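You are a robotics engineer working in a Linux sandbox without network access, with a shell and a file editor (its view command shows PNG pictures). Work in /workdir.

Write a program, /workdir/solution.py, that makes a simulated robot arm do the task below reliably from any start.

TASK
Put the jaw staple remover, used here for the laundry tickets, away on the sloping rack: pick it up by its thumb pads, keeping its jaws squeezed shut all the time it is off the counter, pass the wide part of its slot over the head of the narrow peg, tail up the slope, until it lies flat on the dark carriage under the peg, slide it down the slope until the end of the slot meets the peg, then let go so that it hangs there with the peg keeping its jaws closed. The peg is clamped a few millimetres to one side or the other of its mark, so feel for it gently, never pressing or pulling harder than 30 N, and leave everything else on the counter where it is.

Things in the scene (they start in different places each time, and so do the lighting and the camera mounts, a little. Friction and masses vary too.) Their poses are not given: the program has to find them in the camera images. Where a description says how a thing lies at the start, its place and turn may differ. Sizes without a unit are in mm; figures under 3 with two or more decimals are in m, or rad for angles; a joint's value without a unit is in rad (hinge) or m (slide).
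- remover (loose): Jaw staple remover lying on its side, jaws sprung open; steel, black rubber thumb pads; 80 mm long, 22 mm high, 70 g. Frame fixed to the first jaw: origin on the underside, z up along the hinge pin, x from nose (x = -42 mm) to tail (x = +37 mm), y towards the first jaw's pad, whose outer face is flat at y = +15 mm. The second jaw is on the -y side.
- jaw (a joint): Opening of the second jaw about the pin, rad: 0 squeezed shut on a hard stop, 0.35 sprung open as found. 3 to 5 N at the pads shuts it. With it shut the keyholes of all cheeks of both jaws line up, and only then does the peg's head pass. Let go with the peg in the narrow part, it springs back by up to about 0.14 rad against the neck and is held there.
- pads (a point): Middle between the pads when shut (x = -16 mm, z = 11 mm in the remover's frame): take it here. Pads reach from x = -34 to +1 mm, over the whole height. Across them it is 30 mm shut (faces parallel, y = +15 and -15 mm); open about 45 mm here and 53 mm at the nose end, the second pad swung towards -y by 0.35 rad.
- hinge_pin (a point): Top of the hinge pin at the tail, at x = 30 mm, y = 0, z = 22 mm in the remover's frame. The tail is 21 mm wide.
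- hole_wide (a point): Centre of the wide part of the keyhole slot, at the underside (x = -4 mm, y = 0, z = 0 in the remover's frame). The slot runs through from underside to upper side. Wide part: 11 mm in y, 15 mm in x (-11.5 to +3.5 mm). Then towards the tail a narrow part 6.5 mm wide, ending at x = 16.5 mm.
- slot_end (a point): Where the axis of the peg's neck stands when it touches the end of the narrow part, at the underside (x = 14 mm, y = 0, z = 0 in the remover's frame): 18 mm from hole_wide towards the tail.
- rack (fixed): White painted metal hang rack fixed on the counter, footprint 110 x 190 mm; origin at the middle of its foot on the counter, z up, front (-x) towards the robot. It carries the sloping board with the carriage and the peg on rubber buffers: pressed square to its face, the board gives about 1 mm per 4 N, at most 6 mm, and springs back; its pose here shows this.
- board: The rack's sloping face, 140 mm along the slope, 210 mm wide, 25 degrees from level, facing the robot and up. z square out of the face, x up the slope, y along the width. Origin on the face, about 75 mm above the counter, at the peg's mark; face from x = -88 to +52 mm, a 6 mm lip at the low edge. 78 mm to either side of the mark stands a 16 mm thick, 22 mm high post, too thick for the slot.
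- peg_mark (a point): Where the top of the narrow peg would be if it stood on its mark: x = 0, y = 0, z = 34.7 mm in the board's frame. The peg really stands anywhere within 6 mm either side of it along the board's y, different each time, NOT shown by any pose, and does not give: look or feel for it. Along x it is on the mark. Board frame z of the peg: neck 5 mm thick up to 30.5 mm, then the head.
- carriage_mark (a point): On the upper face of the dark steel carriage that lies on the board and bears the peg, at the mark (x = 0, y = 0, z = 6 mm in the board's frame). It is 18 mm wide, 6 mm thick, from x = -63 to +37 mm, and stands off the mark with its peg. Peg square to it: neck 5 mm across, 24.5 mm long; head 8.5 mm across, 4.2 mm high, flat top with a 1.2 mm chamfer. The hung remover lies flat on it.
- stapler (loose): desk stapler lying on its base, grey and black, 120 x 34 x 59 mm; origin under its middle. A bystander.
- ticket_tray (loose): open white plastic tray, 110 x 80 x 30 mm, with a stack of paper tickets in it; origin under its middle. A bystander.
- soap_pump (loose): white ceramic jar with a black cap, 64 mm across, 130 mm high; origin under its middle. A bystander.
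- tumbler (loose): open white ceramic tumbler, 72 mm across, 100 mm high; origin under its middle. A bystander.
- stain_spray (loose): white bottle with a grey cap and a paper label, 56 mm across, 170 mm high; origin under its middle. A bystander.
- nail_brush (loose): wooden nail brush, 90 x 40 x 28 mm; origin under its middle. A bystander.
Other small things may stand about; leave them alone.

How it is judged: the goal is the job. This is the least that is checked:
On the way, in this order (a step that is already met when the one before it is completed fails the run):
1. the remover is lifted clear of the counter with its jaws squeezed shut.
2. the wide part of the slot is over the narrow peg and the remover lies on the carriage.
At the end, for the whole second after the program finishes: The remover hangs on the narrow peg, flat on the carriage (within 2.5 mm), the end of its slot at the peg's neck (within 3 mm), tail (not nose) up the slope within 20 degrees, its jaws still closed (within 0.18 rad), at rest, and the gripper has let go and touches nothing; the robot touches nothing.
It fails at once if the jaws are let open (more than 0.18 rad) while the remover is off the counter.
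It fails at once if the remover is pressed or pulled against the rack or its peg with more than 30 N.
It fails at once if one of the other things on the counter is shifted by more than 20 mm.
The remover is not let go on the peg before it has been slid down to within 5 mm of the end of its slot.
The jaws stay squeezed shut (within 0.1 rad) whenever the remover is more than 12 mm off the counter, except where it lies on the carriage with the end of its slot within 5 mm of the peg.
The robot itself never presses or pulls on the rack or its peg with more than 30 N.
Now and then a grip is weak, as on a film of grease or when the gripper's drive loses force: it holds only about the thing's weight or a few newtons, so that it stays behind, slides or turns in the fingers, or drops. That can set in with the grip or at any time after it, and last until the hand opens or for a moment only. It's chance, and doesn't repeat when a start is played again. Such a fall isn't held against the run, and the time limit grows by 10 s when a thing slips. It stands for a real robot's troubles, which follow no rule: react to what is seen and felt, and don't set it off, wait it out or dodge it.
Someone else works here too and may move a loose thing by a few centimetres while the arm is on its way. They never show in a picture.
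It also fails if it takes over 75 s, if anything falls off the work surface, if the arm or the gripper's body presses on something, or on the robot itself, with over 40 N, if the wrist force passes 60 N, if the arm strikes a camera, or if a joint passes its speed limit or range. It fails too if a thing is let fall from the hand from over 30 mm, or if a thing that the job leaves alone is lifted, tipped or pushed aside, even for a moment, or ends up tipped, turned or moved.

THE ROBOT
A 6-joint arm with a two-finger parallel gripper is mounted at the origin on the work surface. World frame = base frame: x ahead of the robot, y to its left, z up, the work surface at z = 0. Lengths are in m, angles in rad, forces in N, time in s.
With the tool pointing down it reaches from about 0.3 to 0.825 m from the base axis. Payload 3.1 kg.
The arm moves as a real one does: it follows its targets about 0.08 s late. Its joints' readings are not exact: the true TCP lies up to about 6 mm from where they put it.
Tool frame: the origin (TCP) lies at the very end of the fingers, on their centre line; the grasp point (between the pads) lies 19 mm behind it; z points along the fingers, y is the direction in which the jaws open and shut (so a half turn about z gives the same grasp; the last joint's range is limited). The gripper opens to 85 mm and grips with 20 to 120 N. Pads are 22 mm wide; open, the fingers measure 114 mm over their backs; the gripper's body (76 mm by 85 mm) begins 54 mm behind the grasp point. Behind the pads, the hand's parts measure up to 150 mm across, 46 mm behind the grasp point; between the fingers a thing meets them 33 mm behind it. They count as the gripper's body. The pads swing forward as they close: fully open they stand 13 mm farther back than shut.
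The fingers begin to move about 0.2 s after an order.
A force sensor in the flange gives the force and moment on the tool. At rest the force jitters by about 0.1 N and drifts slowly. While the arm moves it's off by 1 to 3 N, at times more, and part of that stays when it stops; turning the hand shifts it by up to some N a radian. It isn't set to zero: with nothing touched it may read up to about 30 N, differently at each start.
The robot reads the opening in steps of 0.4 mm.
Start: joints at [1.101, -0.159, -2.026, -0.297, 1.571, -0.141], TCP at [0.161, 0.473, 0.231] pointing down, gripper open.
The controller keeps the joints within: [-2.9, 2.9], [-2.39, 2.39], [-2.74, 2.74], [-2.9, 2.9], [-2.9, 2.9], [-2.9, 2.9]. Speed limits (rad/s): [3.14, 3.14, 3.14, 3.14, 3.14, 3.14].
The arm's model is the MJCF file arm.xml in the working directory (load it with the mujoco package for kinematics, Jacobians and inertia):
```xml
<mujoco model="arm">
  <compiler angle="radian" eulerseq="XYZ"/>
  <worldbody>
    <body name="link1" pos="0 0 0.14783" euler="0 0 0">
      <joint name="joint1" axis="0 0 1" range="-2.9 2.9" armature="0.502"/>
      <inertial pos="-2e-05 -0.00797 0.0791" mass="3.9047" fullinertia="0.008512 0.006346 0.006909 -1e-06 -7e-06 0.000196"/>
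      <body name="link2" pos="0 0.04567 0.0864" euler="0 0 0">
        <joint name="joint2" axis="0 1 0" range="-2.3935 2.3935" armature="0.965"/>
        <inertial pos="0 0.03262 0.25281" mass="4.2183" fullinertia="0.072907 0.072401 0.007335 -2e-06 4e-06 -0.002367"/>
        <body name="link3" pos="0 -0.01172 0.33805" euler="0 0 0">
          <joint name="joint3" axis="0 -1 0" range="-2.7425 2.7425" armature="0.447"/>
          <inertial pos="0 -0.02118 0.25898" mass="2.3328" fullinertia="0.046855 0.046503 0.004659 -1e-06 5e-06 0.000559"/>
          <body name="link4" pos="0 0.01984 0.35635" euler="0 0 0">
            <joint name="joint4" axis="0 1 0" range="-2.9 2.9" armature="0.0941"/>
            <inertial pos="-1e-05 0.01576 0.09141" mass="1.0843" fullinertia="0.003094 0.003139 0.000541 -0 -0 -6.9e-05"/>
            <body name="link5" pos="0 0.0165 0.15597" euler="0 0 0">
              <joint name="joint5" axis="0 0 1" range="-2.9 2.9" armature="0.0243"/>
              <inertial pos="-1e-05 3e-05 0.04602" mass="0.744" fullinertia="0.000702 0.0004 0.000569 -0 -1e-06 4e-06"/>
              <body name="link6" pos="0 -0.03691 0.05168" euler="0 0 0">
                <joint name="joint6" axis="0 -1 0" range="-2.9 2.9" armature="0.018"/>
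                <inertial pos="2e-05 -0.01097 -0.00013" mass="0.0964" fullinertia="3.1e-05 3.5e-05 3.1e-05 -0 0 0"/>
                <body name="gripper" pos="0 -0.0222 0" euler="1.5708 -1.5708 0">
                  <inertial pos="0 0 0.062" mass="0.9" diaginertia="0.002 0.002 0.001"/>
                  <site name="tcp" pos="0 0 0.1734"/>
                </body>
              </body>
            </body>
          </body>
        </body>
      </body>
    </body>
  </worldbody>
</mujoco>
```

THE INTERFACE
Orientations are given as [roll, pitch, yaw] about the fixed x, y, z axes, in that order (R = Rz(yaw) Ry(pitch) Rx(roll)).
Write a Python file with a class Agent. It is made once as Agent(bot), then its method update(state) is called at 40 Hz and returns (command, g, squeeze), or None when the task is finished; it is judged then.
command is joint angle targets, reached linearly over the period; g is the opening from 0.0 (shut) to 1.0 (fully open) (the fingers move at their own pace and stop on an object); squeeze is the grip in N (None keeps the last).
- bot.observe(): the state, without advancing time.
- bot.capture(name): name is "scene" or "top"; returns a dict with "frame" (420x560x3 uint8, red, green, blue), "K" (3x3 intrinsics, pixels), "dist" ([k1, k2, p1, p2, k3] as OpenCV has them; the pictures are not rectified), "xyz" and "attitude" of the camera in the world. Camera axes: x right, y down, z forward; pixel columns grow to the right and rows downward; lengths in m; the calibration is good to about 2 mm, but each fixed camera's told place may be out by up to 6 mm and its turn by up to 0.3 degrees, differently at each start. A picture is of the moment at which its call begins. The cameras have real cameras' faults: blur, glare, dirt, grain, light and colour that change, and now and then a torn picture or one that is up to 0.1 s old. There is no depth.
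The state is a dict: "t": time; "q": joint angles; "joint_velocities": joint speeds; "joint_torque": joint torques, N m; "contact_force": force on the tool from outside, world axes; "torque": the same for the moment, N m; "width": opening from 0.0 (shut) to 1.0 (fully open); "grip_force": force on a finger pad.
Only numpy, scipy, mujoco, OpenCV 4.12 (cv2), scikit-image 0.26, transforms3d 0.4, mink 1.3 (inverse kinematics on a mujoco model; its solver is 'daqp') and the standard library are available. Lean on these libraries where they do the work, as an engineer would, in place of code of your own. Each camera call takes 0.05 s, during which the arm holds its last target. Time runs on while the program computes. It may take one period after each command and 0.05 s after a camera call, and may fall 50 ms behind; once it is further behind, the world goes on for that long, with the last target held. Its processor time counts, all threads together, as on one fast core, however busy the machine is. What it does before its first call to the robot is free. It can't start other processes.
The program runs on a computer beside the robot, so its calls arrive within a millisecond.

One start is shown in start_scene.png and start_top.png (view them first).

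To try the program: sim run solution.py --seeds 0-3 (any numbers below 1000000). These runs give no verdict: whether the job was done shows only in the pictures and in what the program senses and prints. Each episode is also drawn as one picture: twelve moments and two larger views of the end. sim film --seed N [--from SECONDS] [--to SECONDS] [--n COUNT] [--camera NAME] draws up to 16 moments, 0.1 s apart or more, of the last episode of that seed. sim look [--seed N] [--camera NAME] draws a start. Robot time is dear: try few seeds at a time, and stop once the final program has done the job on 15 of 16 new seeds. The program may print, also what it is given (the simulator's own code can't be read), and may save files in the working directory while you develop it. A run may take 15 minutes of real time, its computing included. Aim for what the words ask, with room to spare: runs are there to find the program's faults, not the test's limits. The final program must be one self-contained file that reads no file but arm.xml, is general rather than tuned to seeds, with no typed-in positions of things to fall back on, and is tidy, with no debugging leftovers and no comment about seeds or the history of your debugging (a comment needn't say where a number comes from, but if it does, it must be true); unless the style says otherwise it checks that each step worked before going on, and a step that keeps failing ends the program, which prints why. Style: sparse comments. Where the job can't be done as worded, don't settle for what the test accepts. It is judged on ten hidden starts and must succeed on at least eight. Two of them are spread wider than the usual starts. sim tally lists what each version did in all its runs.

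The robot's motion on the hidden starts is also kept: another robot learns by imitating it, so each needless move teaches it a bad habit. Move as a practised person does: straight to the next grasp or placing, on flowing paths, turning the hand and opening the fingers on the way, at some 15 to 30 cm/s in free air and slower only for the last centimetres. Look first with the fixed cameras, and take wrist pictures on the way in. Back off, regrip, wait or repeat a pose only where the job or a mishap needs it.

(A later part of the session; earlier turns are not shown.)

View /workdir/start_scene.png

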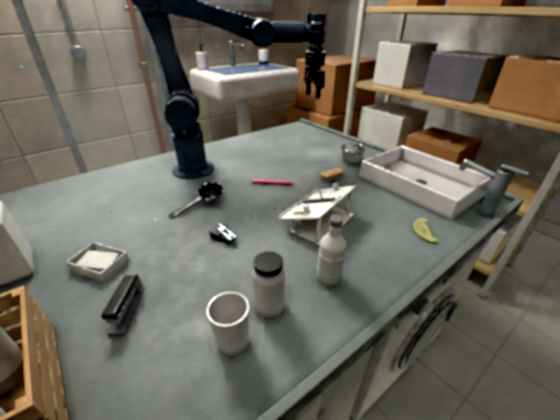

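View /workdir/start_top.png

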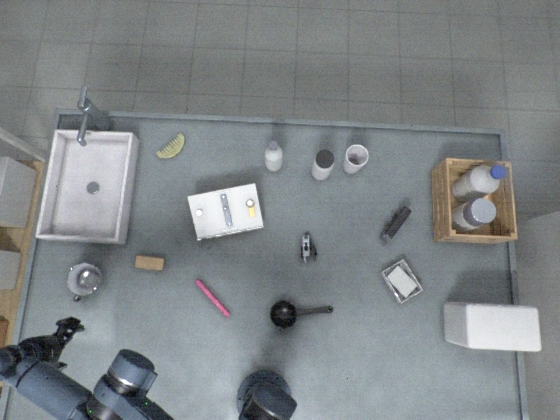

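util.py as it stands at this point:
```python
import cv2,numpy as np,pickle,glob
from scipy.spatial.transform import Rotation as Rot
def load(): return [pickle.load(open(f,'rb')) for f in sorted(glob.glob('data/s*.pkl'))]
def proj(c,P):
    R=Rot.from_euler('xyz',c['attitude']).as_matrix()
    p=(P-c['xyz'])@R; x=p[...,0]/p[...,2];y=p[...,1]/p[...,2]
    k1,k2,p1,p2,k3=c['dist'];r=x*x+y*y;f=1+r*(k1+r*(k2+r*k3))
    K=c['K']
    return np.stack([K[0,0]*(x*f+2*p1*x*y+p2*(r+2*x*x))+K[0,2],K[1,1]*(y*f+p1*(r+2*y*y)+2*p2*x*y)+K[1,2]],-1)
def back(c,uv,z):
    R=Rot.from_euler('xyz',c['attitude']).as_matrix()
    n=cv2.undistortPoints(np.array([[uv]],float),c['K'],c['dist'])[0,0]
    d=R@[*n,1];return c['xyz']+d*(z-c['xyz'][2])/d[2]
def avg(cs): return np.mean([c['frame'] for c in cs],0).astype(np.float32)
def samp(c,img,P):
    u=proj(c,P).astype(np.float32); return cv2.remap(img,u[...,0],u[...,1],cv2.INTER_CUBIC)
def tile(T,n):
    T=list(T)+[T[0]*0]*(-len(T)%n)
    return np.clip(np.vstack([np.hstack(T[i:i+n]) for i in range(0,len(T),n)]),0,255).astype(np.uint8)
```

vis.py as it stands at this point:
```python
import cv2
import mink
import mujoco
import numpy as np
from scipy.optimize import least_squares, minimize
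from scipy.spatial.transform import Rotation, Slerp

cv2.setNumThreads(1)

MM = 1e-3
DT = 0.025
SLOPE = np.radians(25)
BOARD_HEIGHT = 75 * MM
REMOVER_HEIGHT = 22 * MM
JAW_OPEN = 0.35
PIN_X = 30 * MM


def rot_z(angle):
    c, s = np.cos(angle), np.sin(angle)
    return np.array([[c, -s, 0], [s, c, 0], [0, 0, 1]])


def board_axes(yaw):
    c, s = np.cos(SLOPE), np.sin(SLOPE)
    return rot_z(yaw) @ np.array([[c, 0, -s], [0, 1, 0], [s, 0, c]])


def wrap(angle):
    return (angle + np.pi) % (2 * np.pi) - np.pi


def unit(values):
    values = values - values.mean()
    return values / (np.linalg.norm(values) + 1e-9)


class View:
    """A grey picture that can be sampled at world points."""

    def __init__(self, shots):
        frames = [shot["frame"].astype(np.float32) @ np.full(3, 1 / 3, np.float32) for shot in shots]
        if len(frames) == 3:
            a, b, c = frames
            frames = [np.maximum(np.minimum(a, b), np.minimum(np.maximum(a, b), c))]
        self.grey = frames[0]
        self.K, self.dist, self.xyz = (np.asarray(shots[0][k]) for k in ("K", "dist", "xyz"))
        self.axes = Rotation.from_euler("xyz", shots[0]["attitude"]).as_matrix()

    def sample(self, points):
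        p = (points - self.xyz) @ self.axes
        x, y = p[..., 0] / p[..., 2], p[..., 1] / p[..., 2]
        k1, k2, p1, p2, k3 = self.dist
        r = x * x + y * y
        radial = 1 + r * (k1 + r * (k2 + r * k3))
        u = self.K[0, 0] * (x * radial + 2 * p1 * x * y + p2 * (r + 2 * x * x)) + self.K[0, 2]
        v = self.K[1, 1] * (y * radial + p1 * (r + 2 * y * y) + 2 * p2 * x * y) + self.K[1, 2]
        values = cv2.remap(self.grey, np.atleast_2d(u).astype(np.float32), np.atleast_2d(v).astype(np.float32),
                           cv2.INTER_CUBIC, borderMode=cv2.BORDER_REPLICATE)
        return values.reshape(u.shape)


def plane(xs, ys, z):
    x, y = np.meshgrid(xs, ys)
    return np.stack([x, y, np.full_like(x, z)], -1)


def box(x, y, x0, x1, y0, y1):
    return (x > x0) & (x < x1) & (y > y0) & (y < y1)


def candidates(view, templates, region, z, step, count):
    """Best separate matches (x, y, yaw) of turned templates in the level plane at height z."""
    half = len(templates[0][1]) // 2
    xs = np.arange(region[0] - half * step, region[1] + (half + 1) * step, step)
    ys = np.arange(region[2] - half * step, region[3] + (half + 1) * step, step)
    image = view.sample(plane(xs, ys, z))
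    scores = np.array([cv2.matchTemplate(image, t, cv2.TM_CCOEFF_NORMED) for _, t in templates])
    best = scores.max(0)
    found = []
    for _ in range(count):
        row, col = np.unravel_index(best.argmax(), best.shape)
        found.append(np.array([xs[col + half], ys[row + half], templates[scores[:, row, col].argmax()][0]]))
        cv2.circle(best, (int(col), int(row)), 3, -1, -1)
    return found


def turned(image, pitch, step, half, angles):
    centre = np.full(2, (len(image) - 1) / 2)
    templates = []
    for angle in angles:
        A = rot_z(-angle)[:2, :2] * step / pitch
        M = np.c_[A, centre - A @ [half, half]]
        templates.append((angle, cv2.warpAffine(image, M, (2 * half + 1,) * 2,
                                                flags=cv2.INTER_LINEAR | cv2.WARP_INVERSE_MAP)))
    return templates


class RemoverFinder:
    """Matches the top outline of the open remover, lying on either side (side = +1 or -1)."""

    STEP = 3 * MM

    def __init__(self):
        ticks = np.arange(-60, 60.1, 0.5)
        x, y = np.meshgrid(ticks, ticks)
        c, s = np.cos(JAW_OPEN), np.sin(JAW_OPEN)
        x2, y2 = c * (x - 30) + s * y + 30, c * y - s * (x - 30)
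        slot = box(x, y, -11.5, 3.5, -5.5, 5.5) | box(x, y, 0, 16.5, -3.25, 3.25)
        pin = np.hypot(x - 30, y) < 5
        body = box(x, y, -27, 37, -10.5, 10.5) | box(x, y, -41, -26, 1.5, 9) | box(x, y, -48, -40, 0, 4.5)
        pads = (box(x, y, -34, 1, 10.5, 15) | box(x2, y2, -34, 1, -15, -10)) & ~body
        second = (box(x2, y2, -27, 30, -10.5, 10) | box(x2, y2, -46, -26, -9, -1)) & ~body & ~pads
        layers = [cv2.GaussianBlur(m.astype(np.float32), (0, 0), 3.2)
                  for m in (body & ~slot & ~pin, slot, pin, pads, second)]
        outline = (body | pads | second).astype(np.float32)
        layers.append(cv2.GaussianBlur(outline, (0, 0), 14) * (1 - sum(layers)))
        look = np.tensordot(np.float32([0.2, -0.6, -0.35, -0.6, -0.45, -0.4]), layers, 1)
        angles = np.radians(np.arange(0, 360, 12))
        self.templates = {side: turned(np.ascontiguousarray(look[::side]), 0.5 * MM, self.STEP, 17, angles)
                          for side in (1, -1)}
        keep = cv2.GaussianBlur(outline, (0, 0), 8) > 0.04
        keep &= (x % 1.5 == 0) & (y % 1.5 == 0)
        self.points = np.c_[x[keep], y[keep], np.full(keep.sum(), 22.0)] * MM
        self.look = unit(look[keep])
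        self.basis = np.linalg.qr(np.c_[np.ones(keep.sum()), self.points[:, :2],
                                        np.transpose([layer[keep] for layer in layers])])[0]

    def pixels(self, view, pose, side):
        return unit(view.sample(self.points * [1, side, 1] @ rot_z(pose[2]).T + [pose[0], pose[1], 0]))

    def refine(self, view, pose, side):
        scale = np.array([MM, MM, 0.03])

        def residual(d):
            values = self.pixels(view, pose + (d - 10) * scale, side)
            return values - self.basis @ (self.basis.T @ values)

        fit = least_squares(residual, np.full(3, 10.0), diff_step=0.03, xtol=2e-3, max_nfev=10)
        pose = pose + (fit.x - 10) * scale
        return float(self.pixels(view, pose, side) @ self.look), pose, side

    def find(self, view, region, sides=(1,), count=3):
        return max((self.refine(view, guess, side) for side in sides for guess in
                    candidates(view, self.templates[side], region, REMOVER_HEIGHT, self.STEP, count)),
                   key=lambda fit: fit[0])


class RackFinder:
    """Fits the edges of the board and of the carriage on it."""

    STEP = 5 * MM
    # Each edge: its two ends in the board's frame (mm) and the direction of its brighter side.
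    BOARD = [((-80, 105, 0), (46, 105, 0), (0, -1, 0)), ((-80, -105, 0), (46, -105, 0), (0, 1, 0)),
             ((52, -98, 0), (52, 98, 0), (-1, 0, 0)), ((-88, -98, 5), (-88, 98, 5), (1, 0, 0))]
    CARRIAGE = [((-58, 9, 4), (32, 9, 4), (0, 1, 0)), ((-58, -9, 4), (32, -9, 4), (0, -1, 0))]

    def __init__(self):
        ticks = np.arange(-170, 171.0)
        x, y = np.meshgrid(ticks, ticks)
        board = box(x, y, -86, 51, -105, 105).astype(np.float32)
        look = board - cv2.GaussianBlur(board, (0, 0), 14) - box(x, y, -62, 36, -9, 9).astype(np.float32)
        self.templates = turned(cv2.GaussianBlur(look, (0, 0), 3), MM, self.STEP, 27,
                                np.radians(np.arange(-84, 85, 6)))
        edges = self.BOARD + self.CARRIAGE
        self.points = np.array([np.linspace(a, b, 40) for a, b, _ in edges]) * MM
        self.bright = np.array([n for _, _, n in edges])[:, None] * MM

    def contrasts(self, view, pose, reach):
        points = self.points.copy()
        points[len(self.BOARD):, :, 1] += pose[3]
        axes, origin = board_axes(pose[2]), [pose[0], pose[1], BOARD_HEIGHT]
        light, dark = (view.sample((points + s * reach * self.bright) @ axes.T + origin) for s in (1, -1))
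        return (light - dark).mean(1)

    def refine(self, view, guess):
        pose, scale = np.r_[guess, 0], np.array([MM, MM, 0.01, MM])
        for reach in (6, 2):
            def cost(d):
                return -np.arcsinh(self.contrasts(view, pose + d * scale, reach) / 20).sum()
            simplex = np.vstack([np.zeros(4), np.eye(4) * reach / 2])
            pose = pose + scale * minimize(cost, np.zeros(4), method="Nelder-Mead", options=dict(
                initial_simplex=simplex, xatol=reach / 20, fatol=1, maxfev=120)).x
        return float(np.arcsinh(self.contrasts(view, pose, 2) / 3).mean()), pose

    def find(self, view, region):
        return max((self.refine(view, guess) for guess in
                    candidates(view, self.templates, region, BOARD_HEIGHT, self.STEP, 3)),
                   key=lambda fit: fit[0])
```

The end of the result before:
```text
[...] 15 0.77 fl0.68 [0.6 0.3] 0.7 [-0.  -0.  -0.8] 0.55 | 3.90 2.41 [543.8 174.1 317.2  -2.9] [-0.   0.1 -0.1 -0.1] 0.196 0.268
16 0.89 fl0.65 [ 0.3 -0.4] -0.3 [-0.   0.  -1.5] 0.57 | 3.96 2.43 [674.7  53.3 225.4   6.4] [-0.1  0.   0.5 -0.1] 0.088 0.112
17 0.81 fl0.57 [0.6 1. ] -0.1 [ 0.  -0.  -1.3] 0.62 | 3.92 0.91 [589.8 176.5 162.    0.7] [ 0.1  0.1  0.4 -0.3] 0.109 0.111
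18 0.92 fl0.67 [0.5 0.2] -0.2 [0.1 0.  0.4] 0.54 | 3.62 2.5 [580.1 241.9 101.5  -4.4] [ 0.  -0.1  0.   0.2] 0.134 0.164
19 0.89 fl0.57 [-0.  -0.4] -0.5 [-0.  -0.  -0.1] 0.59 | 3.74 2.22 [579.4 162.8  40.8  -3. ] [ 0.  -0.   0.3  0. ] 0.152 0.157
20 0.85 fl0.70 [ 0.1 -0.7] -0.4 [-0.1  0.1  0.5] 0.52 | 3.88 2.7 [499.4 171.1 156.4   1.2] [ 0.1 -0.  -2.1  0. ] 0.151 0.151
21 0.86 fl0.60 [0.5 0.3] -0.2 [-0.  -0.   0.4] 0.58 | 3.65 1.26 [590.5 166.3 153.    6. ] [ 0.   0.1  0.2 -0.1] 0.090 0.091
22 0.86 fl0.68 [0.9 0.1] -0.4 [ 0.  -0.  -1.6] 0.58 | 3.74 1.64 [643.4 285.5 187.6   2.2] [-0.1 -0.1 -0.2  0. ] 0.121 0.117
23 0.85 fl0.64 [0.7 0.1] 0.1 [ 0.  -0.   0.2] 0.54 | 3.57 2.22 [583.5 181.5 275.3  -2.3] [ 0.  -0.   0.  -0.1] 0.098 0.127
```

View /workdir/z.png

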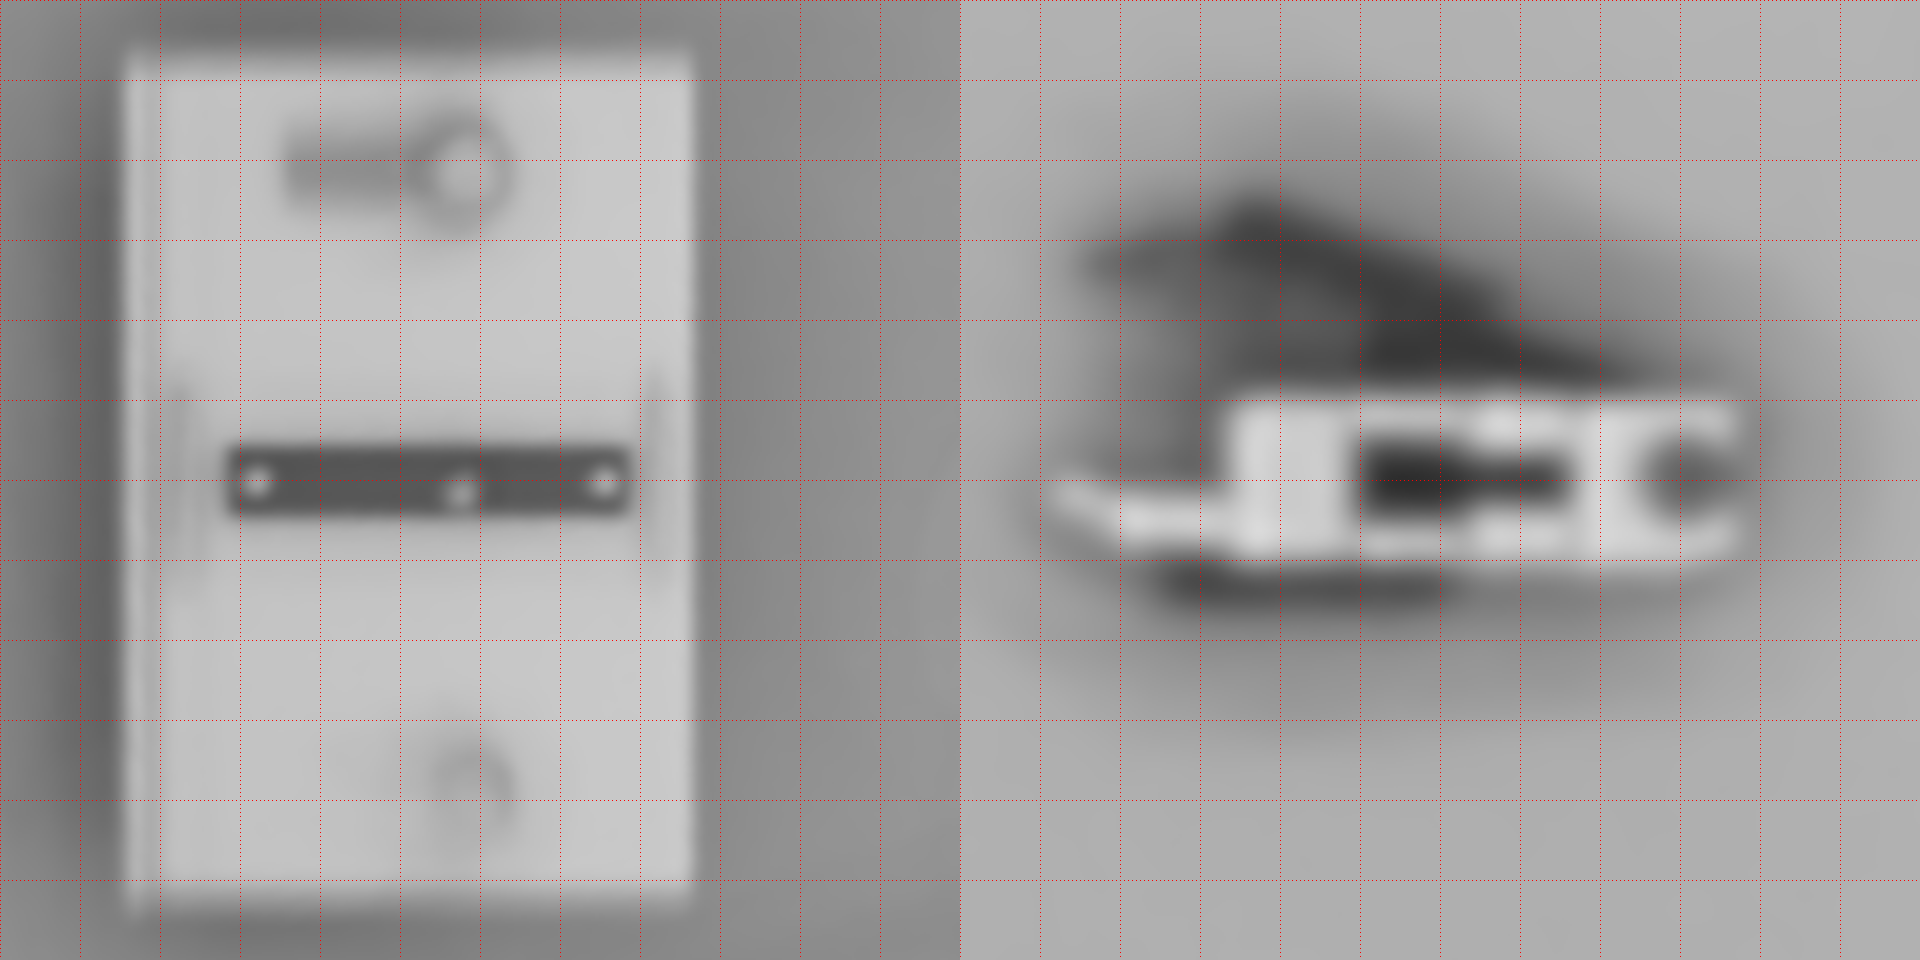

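```bash
cd /workdir; python - <<'E'
s=open('vis.py').read()
s=s.replace("""((-58, -9, 4), (32, -9, 4), (0, -1, 0))]""","""((-58, -9, 4), (32, -9, 4), (0, -1, 0)),
                ((37, -7, 4), (37, 7, 4), (1, 0, 0)), ((-63, -7, 6), (-63, 7, 6), (-1, 0, 0))]""")
open('vis.py','w').write(s)
E
cat > mot.py <<'E'


class Arm:
    def __init__(self):
        model = mujoco.MjModel.from_xml_path("arm.xml")
        self.config = mink.Configuration(model)
        self.task = mink.FrameTask("tcp", "site", position_cost=1.0, orientation_cost=0.3)
        self.limits = [mink.ConfigurationLimit(model, min_distance_from_limits=0.03)]

    def forward(self, q):
        self.config.update(np.asarray(q, float))
        pose = self.config.get_transform_frame_to_world("tcp", "site")
        return pose.translation().copy(), pose.rotation().as_matrix()

    def inverse(self, q, position, axes, steps=2):
        self.config.update(q)
        self.task.set_target(mink.SE3.from_rotation_and_translation(mink.SO3.from_matrix(axes), position))
        for _ in range(steps):
            velocity = mink.solve_ik(self.config, [self.task], 1.0, "daqp", damping=1e-6, limits=self.limits)
            self.config.integrate_inplace(velocity, 1.0)
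        return self.config.q.copy()


def tool_axes(yaw, tilt):
    """Tool pointing down with its x axis at yaw, then tilted by the rotation vector."""
    return Rotation.from_rotvec(tilt).as_matrix() @ rot_z(yaw) @ np.diag([1.0, -1.0, -1.0])


def smoothstep(u):
    u = np.clip(u, 0, 1)
    return u * u * (3 - 2 * u)


def plan(start, bends, end, turn_span=(0.0, 0.85), end_speed=0.0, speed=0.29):
    """Poses (xyz, yaw, tilt vector), one per period, along a Bezier curve."""
    u = np.linspace(0, 1, 300)
    knots = np.array([start[:3], *bends, end[:3]])
    xyz = BPoly(knots[:, None], [0, 1])(u)
    length = np.r_[0, np.cumsum(np.linalg.norm(np.diff(xyz, axis=0), axis=1))]
    turn = smoothstep((length / length[-1] - turn_span[0]) / (turn_span[1] - turn_span[0]))
    poses = np.c_[xyz, start[3:] + turn[:, None] * (end[3:] - start[3:])]
    steps = np.diff(poses, axis=0) * np.r_[1, 1, 1, np.full(4, speed / TURN_SPEED)]
    s = np.r_[0, np.cumsum(np.linalg.norm(steps, axis=1))]
    v = np.minimum(speed, np.sqrt(np.minimum(2 * ACCELERATION * s, end_speed ** 2 + 2 * BRAKING * (s[-1] - s))))
    t = np.r_[0, np.cumsum(2 * np.diff(s) / (v[1:] + v[:-1]))]
    return interp1d(t, poses, axis=0)(np.linspace(0, t[-1], int(np.ceil(t[-1] / DT)) + 1)[1:])
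E
cat > exp1.py <<'E'
from scipy.interpolate import BPoly, interp1d
import pickle,time
TURN_SPEED=1.8;ACCELERATION=.8;BRAKING=.45
UP=np.array([0,0,1.])
class Agent:
    def __init__(s,bot):
        s.bot=bot;s.arm=Arm();s.rf=RemoverFinder();s.kf=RackFinder();s.job=s.run();s.log=[];s.pics=[];s.tag='';s.g=1.;s.info={}
    def update(s,st):
        s.st=st
        try: next(s.job)
        except StopIteration:
            pickle.dump(dict(log=s.log,pics=s.pics,info=s.info),open(f'data/e{time.time_ns()}.pkl','wb'));return None
        s.q=s.arm.inverse(s.q,s.pose[:3],tool_axes(s.pose[3],s.pose[4:]))
        s.log.append((s.tag,st,s.pose.copy(),s.arm.forward(st['q']),s.q))
        return s.q,s.g,60.
    def snap(s):
        s.pics.append((s.st['t'],s.tag,s.bot.capture('top'),s.bot.capture('scene')))
    def hold(s,n,tag):
        s.tag=tag
        for _ in range(n): yield
    def line(s,d,v,tag):
        s.tag=tag;n=max(1,int(np.linalg.norm(d)/v/DT))
        for _ in range(n):
            s.pose[:3]+=d/n;yield
    def run(s):
        v=View([s.bot.capture('top') for _ in range(3)]);reg=(.25,.82,-.5,.5)
        _,r,_=s.rf.find(v,reg);_,k=s.kf.find(v,reg);print(r,k)
        s.q=np.array(s.bot.observe()['q']);p,R=s.arm.forward(s.q);y0=np.arctan2(R[1,0],R[0,0])
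        s.pose=np.r_[p,y0,0,0,0];print(s.pose,R.round(2))
        s.snap()
        B=board_axes(k[2]);peg=np.array([k[0],k[1],.075])+B@[0,k[3],.0347]
        s.info=dict(r=r,k=k,B=B,peg=peg)
        a=r[2]+JAW_OPEN/2
        gp=np.r_[r[:2],0]+rot_z(r[2])@[.03,0,0]+rot_z(a)@[-.0425,0,.005]
        turn=wrap(k[2]-a)
        ya=min([a+n*np.pi for n in range(-4,5)],key=lambda y:abs(y-y0)+abs(y+turn-y0))
        end=np.r_[gp,ya,0,0,0];s.tag='reach';s.g=.88
        for i,P in enumerate(plan(s.pose,[p+(gp-p)*[.5,.5,0],gp+UP*.2],end)):
            s.pose=P.copy()
            if i%20==10:s.snap()
            yield
        yield from s.hold(4,'at');s.snap()
        s.g=0.
        yield from s.hold(45,'close');print('width',s.st['width']*85,s.st['grip_force']);s.snap()
        tilt=-SLOPE*B[:,1]
        tgt=peg+B@[-.012,0,.005]
        end=np.r_[tgt+B[:,2]*.012,ya+turn,tilt];s.tag='carry'
        for P in plan(s.pose,[gp+UP*.16,end[:3]+B[:,2]*.1],end,(.1,.9)):
            s.pose=P.copy();yield
        yield from s.hold(8,'pre');s.snap()
        for j,(dx,dy) in enumerate([(0,0),(.016,0),(.016,.005),(0,-.005),(0,.005)]):
            yield from s.line(tgt+B@[dx,dy,.010]-s.pose[:3],.04,f'mv{j}')
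            yield from s.hold(16,f'base{j}')
            f0=np.mean([l[1]['contact_force'] for l in s.log[-8:]],0);s.tag=f'down{j}'
            while (s.st['contact_force']-f0)@B[:,2]<6 and (s.pose[:3]-tgt)@B[:,2]>-.012 and np.linalg.norm(s.st['contact_force']-f0)<12:
                s.pose[:3]-=B[:,2]*.015*DT;yield
            yield from s.hold(20,f'load{j}')
            if j==0:s.snap()
            yield from s.line(B[:,2]*(.010-(s.pose[:3]-tgt)@B[:,2]),.03,f'up{j}')
            yield from s.hold(10,f'post{j}')
E
cat vis.py mot.py exp1.py > e.py; sim run e.py --seeds 0-2
```

```text
seed 0: ran (22.84 s, 1.02 s of it while the program computed)
  peaks (forces smoothed over 0.04 s; joint_speed as a share of its limit): {'wrist_N': 12.8, 'joint_speed': 0.33}
  printed:
    [ 0.46483191 -0.10724691  6.02825951] [0.62461691 0.1599317  0.16056656 0.00497325]
    [0.15887762 0.46989892 0.22338697 1.24235232 0.         0.
     0.        ] [[ 0.32  0.95 -0.01]
     [ 0.95 -0.32 -0.02]
     [-0.02 -0.01 -1.  ]]
    width 26.234543325526932 58.46364140510559
seed 1: ran (23.03 s, 0.21 s of it while the program computed)
  peaks (forces smoothed over 0.04 s; joint_speed as a share of its limit): {'wrist_N': 33.99, 'joint_speed': 0.31}
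  printed:
    [ 0.49380668 -0.15727702  0.57159323] [ 0.58392018  0.25655449  0.34979096 -0.00403702]
    [0.15891595 0.46997889 0.22358402 1.24233947 0.         0.
     0.        ] [[ 0.32  0.95 -0.01]
     [ 0.95 -0.32 -0.02]
     [-0.02 -0.01 -1.  ]]
    width 26.234543325526932 56.214452725835145
seed 2: ran (23.6 s, 1.0 s of it while the program computed)
  peaks (forces smoothed over 0.04 s; joint_speed as a share of its limit): {'wrist_N': 9.48, 'joint_speed': 0.4}; upsets: ['remover was moved 19 mm at 2.9 s']
  printed:
    [0.55980735 0.02284679 5.11181622] [0.61427056 0.28597746 0.19301149 0.00328742]
    [0.15891882 0.46999498 0.22359739 1.24238056 0.         0.
     0.        ] [[ 0.32  0.95 -0.01]
     [ 0.95 -0.32 -0.02]
     [-0.02 -0.01 -1.  ]]
    width 24.333489461358315 58.56815814971924
seed 0 drawn, picture: /workdir/pics/film_27_0.png
seed 1 drawn, picture: /workdir/pics/film_27_1.png
seed 2 drawn, picture: /workdir/pics/film_27_2.png
3 run
```

View /workdir/pics/film_27_0.png

```bash
cd /workdir; python -c "import matplotlib; print(matplotlib.__version__)"; cat > a1.py <<'E'
from util import *
np.set_printoptions(precision=2,suppress=True,linewidth=200)
T=[]
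for f in sorted(glob.glob('data/e*.pkl'))[-3:]:
    d=pickle.load(open(f,'rb'));L=d['log'];B=d['info']['B'];peg=d['info']['peg']
    def sel(t): return [l for l in L if l[0]==t]
    def W(ls): return np.array([np.r_[l[1]['contact_force']@B,l[1]['torque']@B] for l in ls])
    print(f)
    for j in range(5):
        b=W(sel(f'base{j}')[-10:]);l=W(sel(f'load{j}')[-12:]);p=W(sel(f'post{j}')[-5:]);w=l.mean(0)-b.mean(0)
        pos=(sel(f'load{j}')[-1][3][0]-peg)@B*1e3;cmd=(sel(f'load{j}')[-1][2][:3]-peg)@B*1e3
        h=-(.1734+.005)
        x=(h*w[0]-w[4])/w[2];y=(w[3]+h*w[1])/w[2]
        print(j,'pos',pos,'cmd',cmd,'F',w[:3],'M',w[3:]*1e3,'post',(p.mean(0)-b.mean(0))*[1,1,1,1e3,1e3,1e3],'peg',np.array([x,y])*1e3+pos[:2])
    print('sd',b.std(0)*[1,1,1,1e3,1e3,1e3])
    print([ (round(l[1]['width']*85,1),round(l[1]['grip_force'])) for l in sel('close')])
    print([(round(p[0],2),p[1]) for p in d['pics']])
    T+= [np.vstack([p[2]['frame'][130:380,150:420,::-1],p[3]['frame'][80:300,130:400,::-1]]) for p in d['pics'][:1]+d['pics'][-7:-1]]
cv2.imwrite('z.png',tile(T,7))
E
python a1.py
```

View /workdir/z.png

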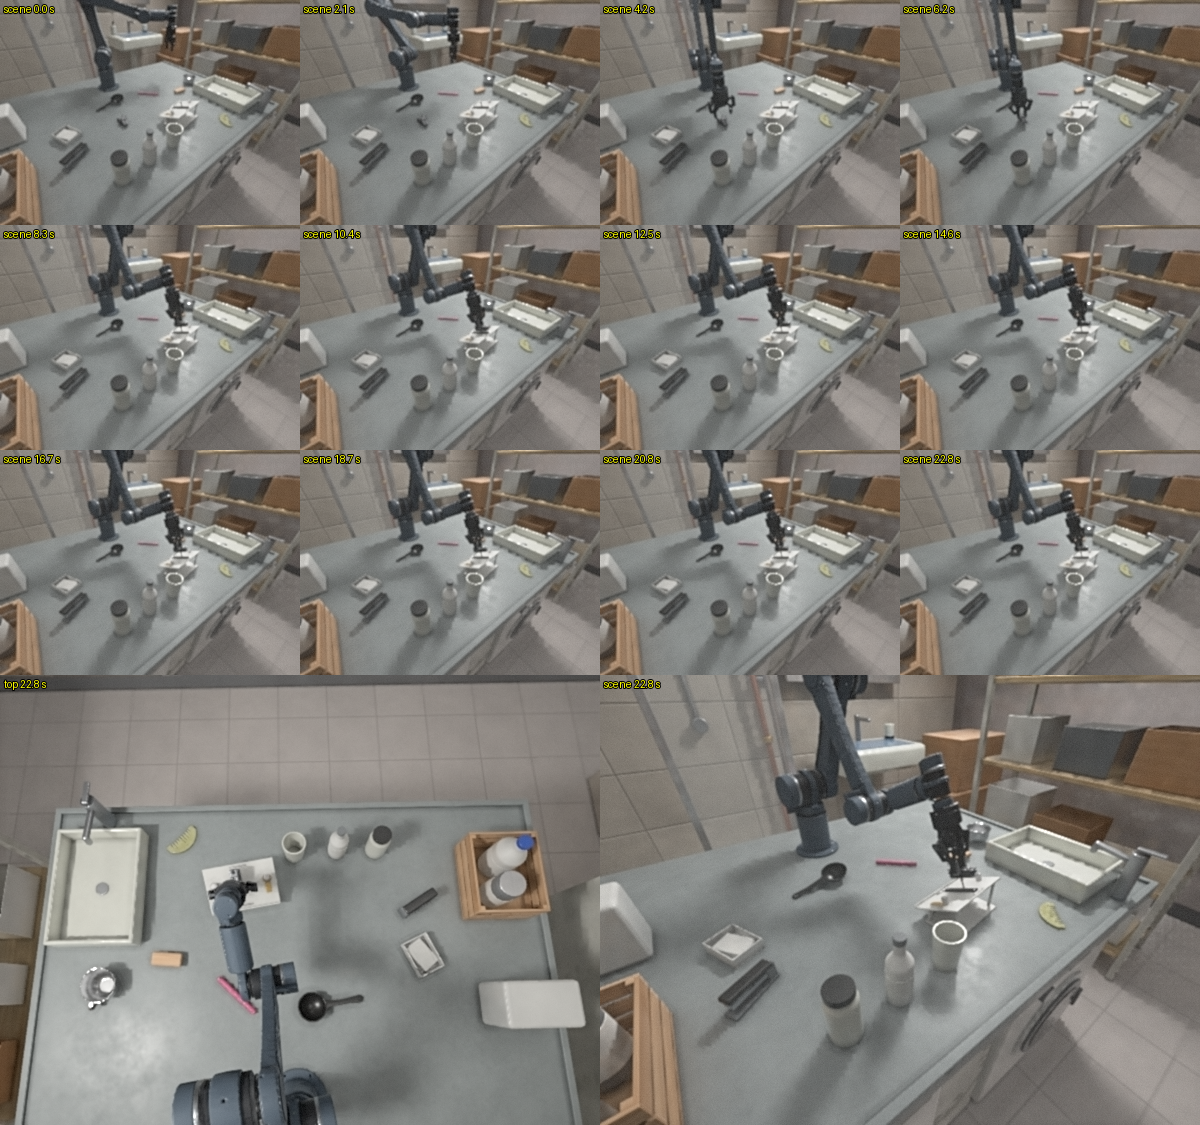

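```text
data/e1799222418034737311.pkl
0 pos [-11.97  -0.17  -7.15] cmd [-12.     0.    -7.13] F [ 0.51 -0.   -0.31] M [ -2.39 -15.82  -3.94] post [ 0.09  0.17 -1.44 -8.45  4.56 -3.08] peg [234.64   6.06]
1 pos [ 4.22 -0.25  6.77] cmd [ 4.   -0.    6.37] F [-3.26 -0.46  8.6 ] M [-29.74 886.49  -8.12] post [ 0.08  0.12  0.17  1.69 -2.98 -2.39] peg [-31.28   5.91]
2 pos [4.01 5.26 6.78] cmd [4. 5. 6.] F [-4.03 -0.83  8.54] M [-205.29  833.71  -15.26] post [ 0.12  0.45 -0.39 19.02 -0.81  3.85] peg [-9.44 -1.4 ]
3 pos [-11.95  -5.51   6.72] cmd [-12.  -5.   6.] F [-5.44 -0.67 10.17] M [-99.55 950.6   26.57] post [-0.02 -0.13  0.52 -4.91  3.36 -0.51] peg [-9.99 -3.53]
4 pos [-11.67   5.71   7.02] cmd [-12.     5.     6.37] F [-3.91  0.48  9.43] M [ 21.01 826.21 -29.4 ] post [  0.26  -0.31   0.05 -26.07   3.37  -0.03] peg [-25.28  -1.1 ]
sd [  0.45   1.16   0.3  103.91  20.56   6.36]
[(74.9, 0), (74.9, 0), (74.9, 0), (74.9, 0), (74.9, 0), (74.9, 0), (74.9, 0), (74.9, 0), (74.9, 0), (72.2, 0), (69.2, 0), (65.8, 0), (62.0, 0), (58.6, 0), (54.8, 0), (50.9, 0), (47.1, 0), (43.3, 3), (39.5, 4), (35.7, 4), (31.9, 5), (28.1, 27), (26.2, 59), (26.2, 58), (26.2, 59), (26.2, 58), (26.2, 58), (26.2, 58), (26.2, 58), (26.2, 58), (26.2, 58), (26.2, 58), (26.2, 58), (26.2, 58), (26.2, 58), (26.2, 58), (26.2, 58), (26.2, 58), (26.2, 58), (26.2, 58), (26.2, 58), (26.2, 58), (26.2, 58), (26.2, 58), (26.2, 58)]
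[(0.0, ''), (0.89, 'reach'), (1.49, 'reach'), (2.09, 'reach'), (2.69, 'reach'), (3.29, 'reach'), (3.89, 'reach'), (4.57, 'at'), (5.79, 'close'), (8.04, 'pre'), (10.57, 'load0')]
data/e1799222420006129863.pkl
0 pos [-13.71  11.69   8.96] cmd [-12.     0.     7.12] F [-4.73 -1.49  8.64] M [-357.7   929.41  -94.06] post [ -0.08  -0.03  -0.64 -12.55   7.    -2.55] peg [-23.71   1.11]
1 pos [ 3.46 11.98 -4.66] cmd [ 4.    0.   -7.13] F [1.55 0.18 7.22] M [-117.33 -165.87   16.9 ] post [-0.07 -0.12 -0.05  0.04 -1.17  0.32] peg [-11.89  -8.71]
2 pos [ 3.15 16.17 -4.01] cmd [ 4.  5. -6.] F [1.56 1.28 7.84] M [-105.71 -297.69   49.37] post [-0.53 -0.02  0.4   6.37 -9.58 11.36] peg [  5.53 -26.5 ]
3 pos [-14.47   7.68   9.45] cmd [-12.   -5.    7.5] F [-4.07 -0.4   8.93] M [-259.63  736.87  -60.93] post [-0.41  0.32  0.04 -0.48 -0.4   4.58] peg [-15.68 -13.5 ]
4 pos [-14.71  17.72   7.82] cmd [-12.     5.     6.75] F [0.19 0.34 0.29] M [ 3.72 -0.07  0.65] post [  0.24   0.6   -0.38 -17.21   3.84  -2.16] peg [-130.38 -177.23]
sd [ 0.21  0.2   0.23 10.07  5.85  5.7 ]
[(74.9, 0), (74.9, 0), (74.9, 0), (74.9, 0), (74.9, 0), (74.9, 0), (74.9, 0), (74.9, 0), (74.9, 0), (72.2, 0), (69.2, 0), (65.8, 0), (62.0, 0), (58.6, 0), (54.8, 0), (50.9, 2), (47.1, 3), (43.3, 3), (39.5, 4), (35.7, 4), (31.9, 4), (28.1, 19), (25.1, 52), (24.3, 59), (24.3, 59), (24.3, 59), (24.3, 59), (24.3, 59), (24.3, 59), (24.3, 59), (24.3, 59), (24.3, 59), (24.3, 59), (24.3, 59), (24.3, 59), (24.3, 59), (24.3, 59), (24.3, 59), (24.3, 59), (24.3, 59), (24.3, 59), (24.3, 59), (24.3, 59), (24.3, 59), (24.3, 59)]
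[(0.0, ''), (0.71, 'reach'), (1.31, 'reach'), (1.91, 'reach'), (2.51, 'reach'), (3.11, 'reach'), (3.71, 'reach'), (4.13, 'at'), (5.36, 'close'), (7.68, 'pre'), (9.23, 'load0')]
data/e1799222426403918731.pkl
0 pos [-11.49  -0.14   5.21] cmd [-12.   -0.    4.5] F [-4.    0.73  9.19] M [ 28.75 766.02 -37.01] post [ 0.31 -0.45 -0.98 -4.84 19.48 -6.  ] peg [-17.11 -11.25]
1 pos [ 4.32 -0.43  5.01] cmd [ 4.  -0.   4.5] F [-3.91  0.75  9.08] M [ 11.82 796.19 -39.32] post [ 0.45  0.39 -0.27  5.91  3.5   9.07] peg [ -6.54 -13.92]
2 pos [4.12 5.21 4.58] cmd [4.   5.   4.12] F [-3.68  0.2   8.56] M [-94.11 758.5  -46.42] post [-0.63  0.2   0.06 -6.57  4.57 -0.54] peg [-7.73 -9.94]
3 pos [-11.44  -5.96  -3.88] cmd [-12.   -5.   -4.5] F [-4.08 -0.52  8.81] M [-191.85  666.11  -30.08] post [ 0.2  -0.46 -0.48 11.    2.21 -5.1 ] peg [ -4.4  -17.28]
4 pos [-11.97   5.15   5.3 ] cmd [-12.     5.     4.87] F [-4.6   0.39  9.21] M [-105.46  837.19  -59.18] post [ 0.6   0.76  0.1   0.53  9.93 13.68] peg [-13.77 -13.93]
sd [0.1  0.22 0.19 7.82 4.39 3.93]
[(74.9, 0), (74.9, 0), (74.9, 0), (74.9, 0), (74.9, 0), (74.9, 0), (74.9, 0), (74.9, 0), (74.9, 0), (72.2, 0), (69.2, 0), (65.8, 1), (62.0, 0), (58.6, 0), (54.8, 0), (50.9, 0), (47.1, 3), (43.3, 3), (39.5, 4), (35.7, 4), (31.9, 4), (28.5, 32), (26.2, 58), (26.2, 56), (26.2, 56), (26.2, 56), (26.2, 56), (26.2, 56), (26.2, 56), (26.2, 56), (26.2, 56), (26.2, 56), (26.2, 56), (26.2, 56), (26.2, 56), (26.2, 56), (26.2, 56), (26.2, 56), (26.2, 56), (26.2, 56), (26.2, 56), (26.2, 56), (26.2, 56), (26.2, 56), (26.2, 56)]
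[(0.0, ''), (0.71, 'reach'), (1.31, 'reach'), (1.91, 'reach'), (2.51, 'reach'), (3.11, 'reach'), (3.71, 'reach'), (4.31, 'reach'), (4.61, 'at'), (5.83, 'close'), (8.43, 'pre'), (10.16, 'load0')]
Traceback (most recent call last):
  File "<string>", line 1, in <module>
    import matplotlib; print(matplotlib.__version__)
    ^^^^^^^^^^^^^^^^^
ModuleNotFoundError: No module named 'matplotlib'
```

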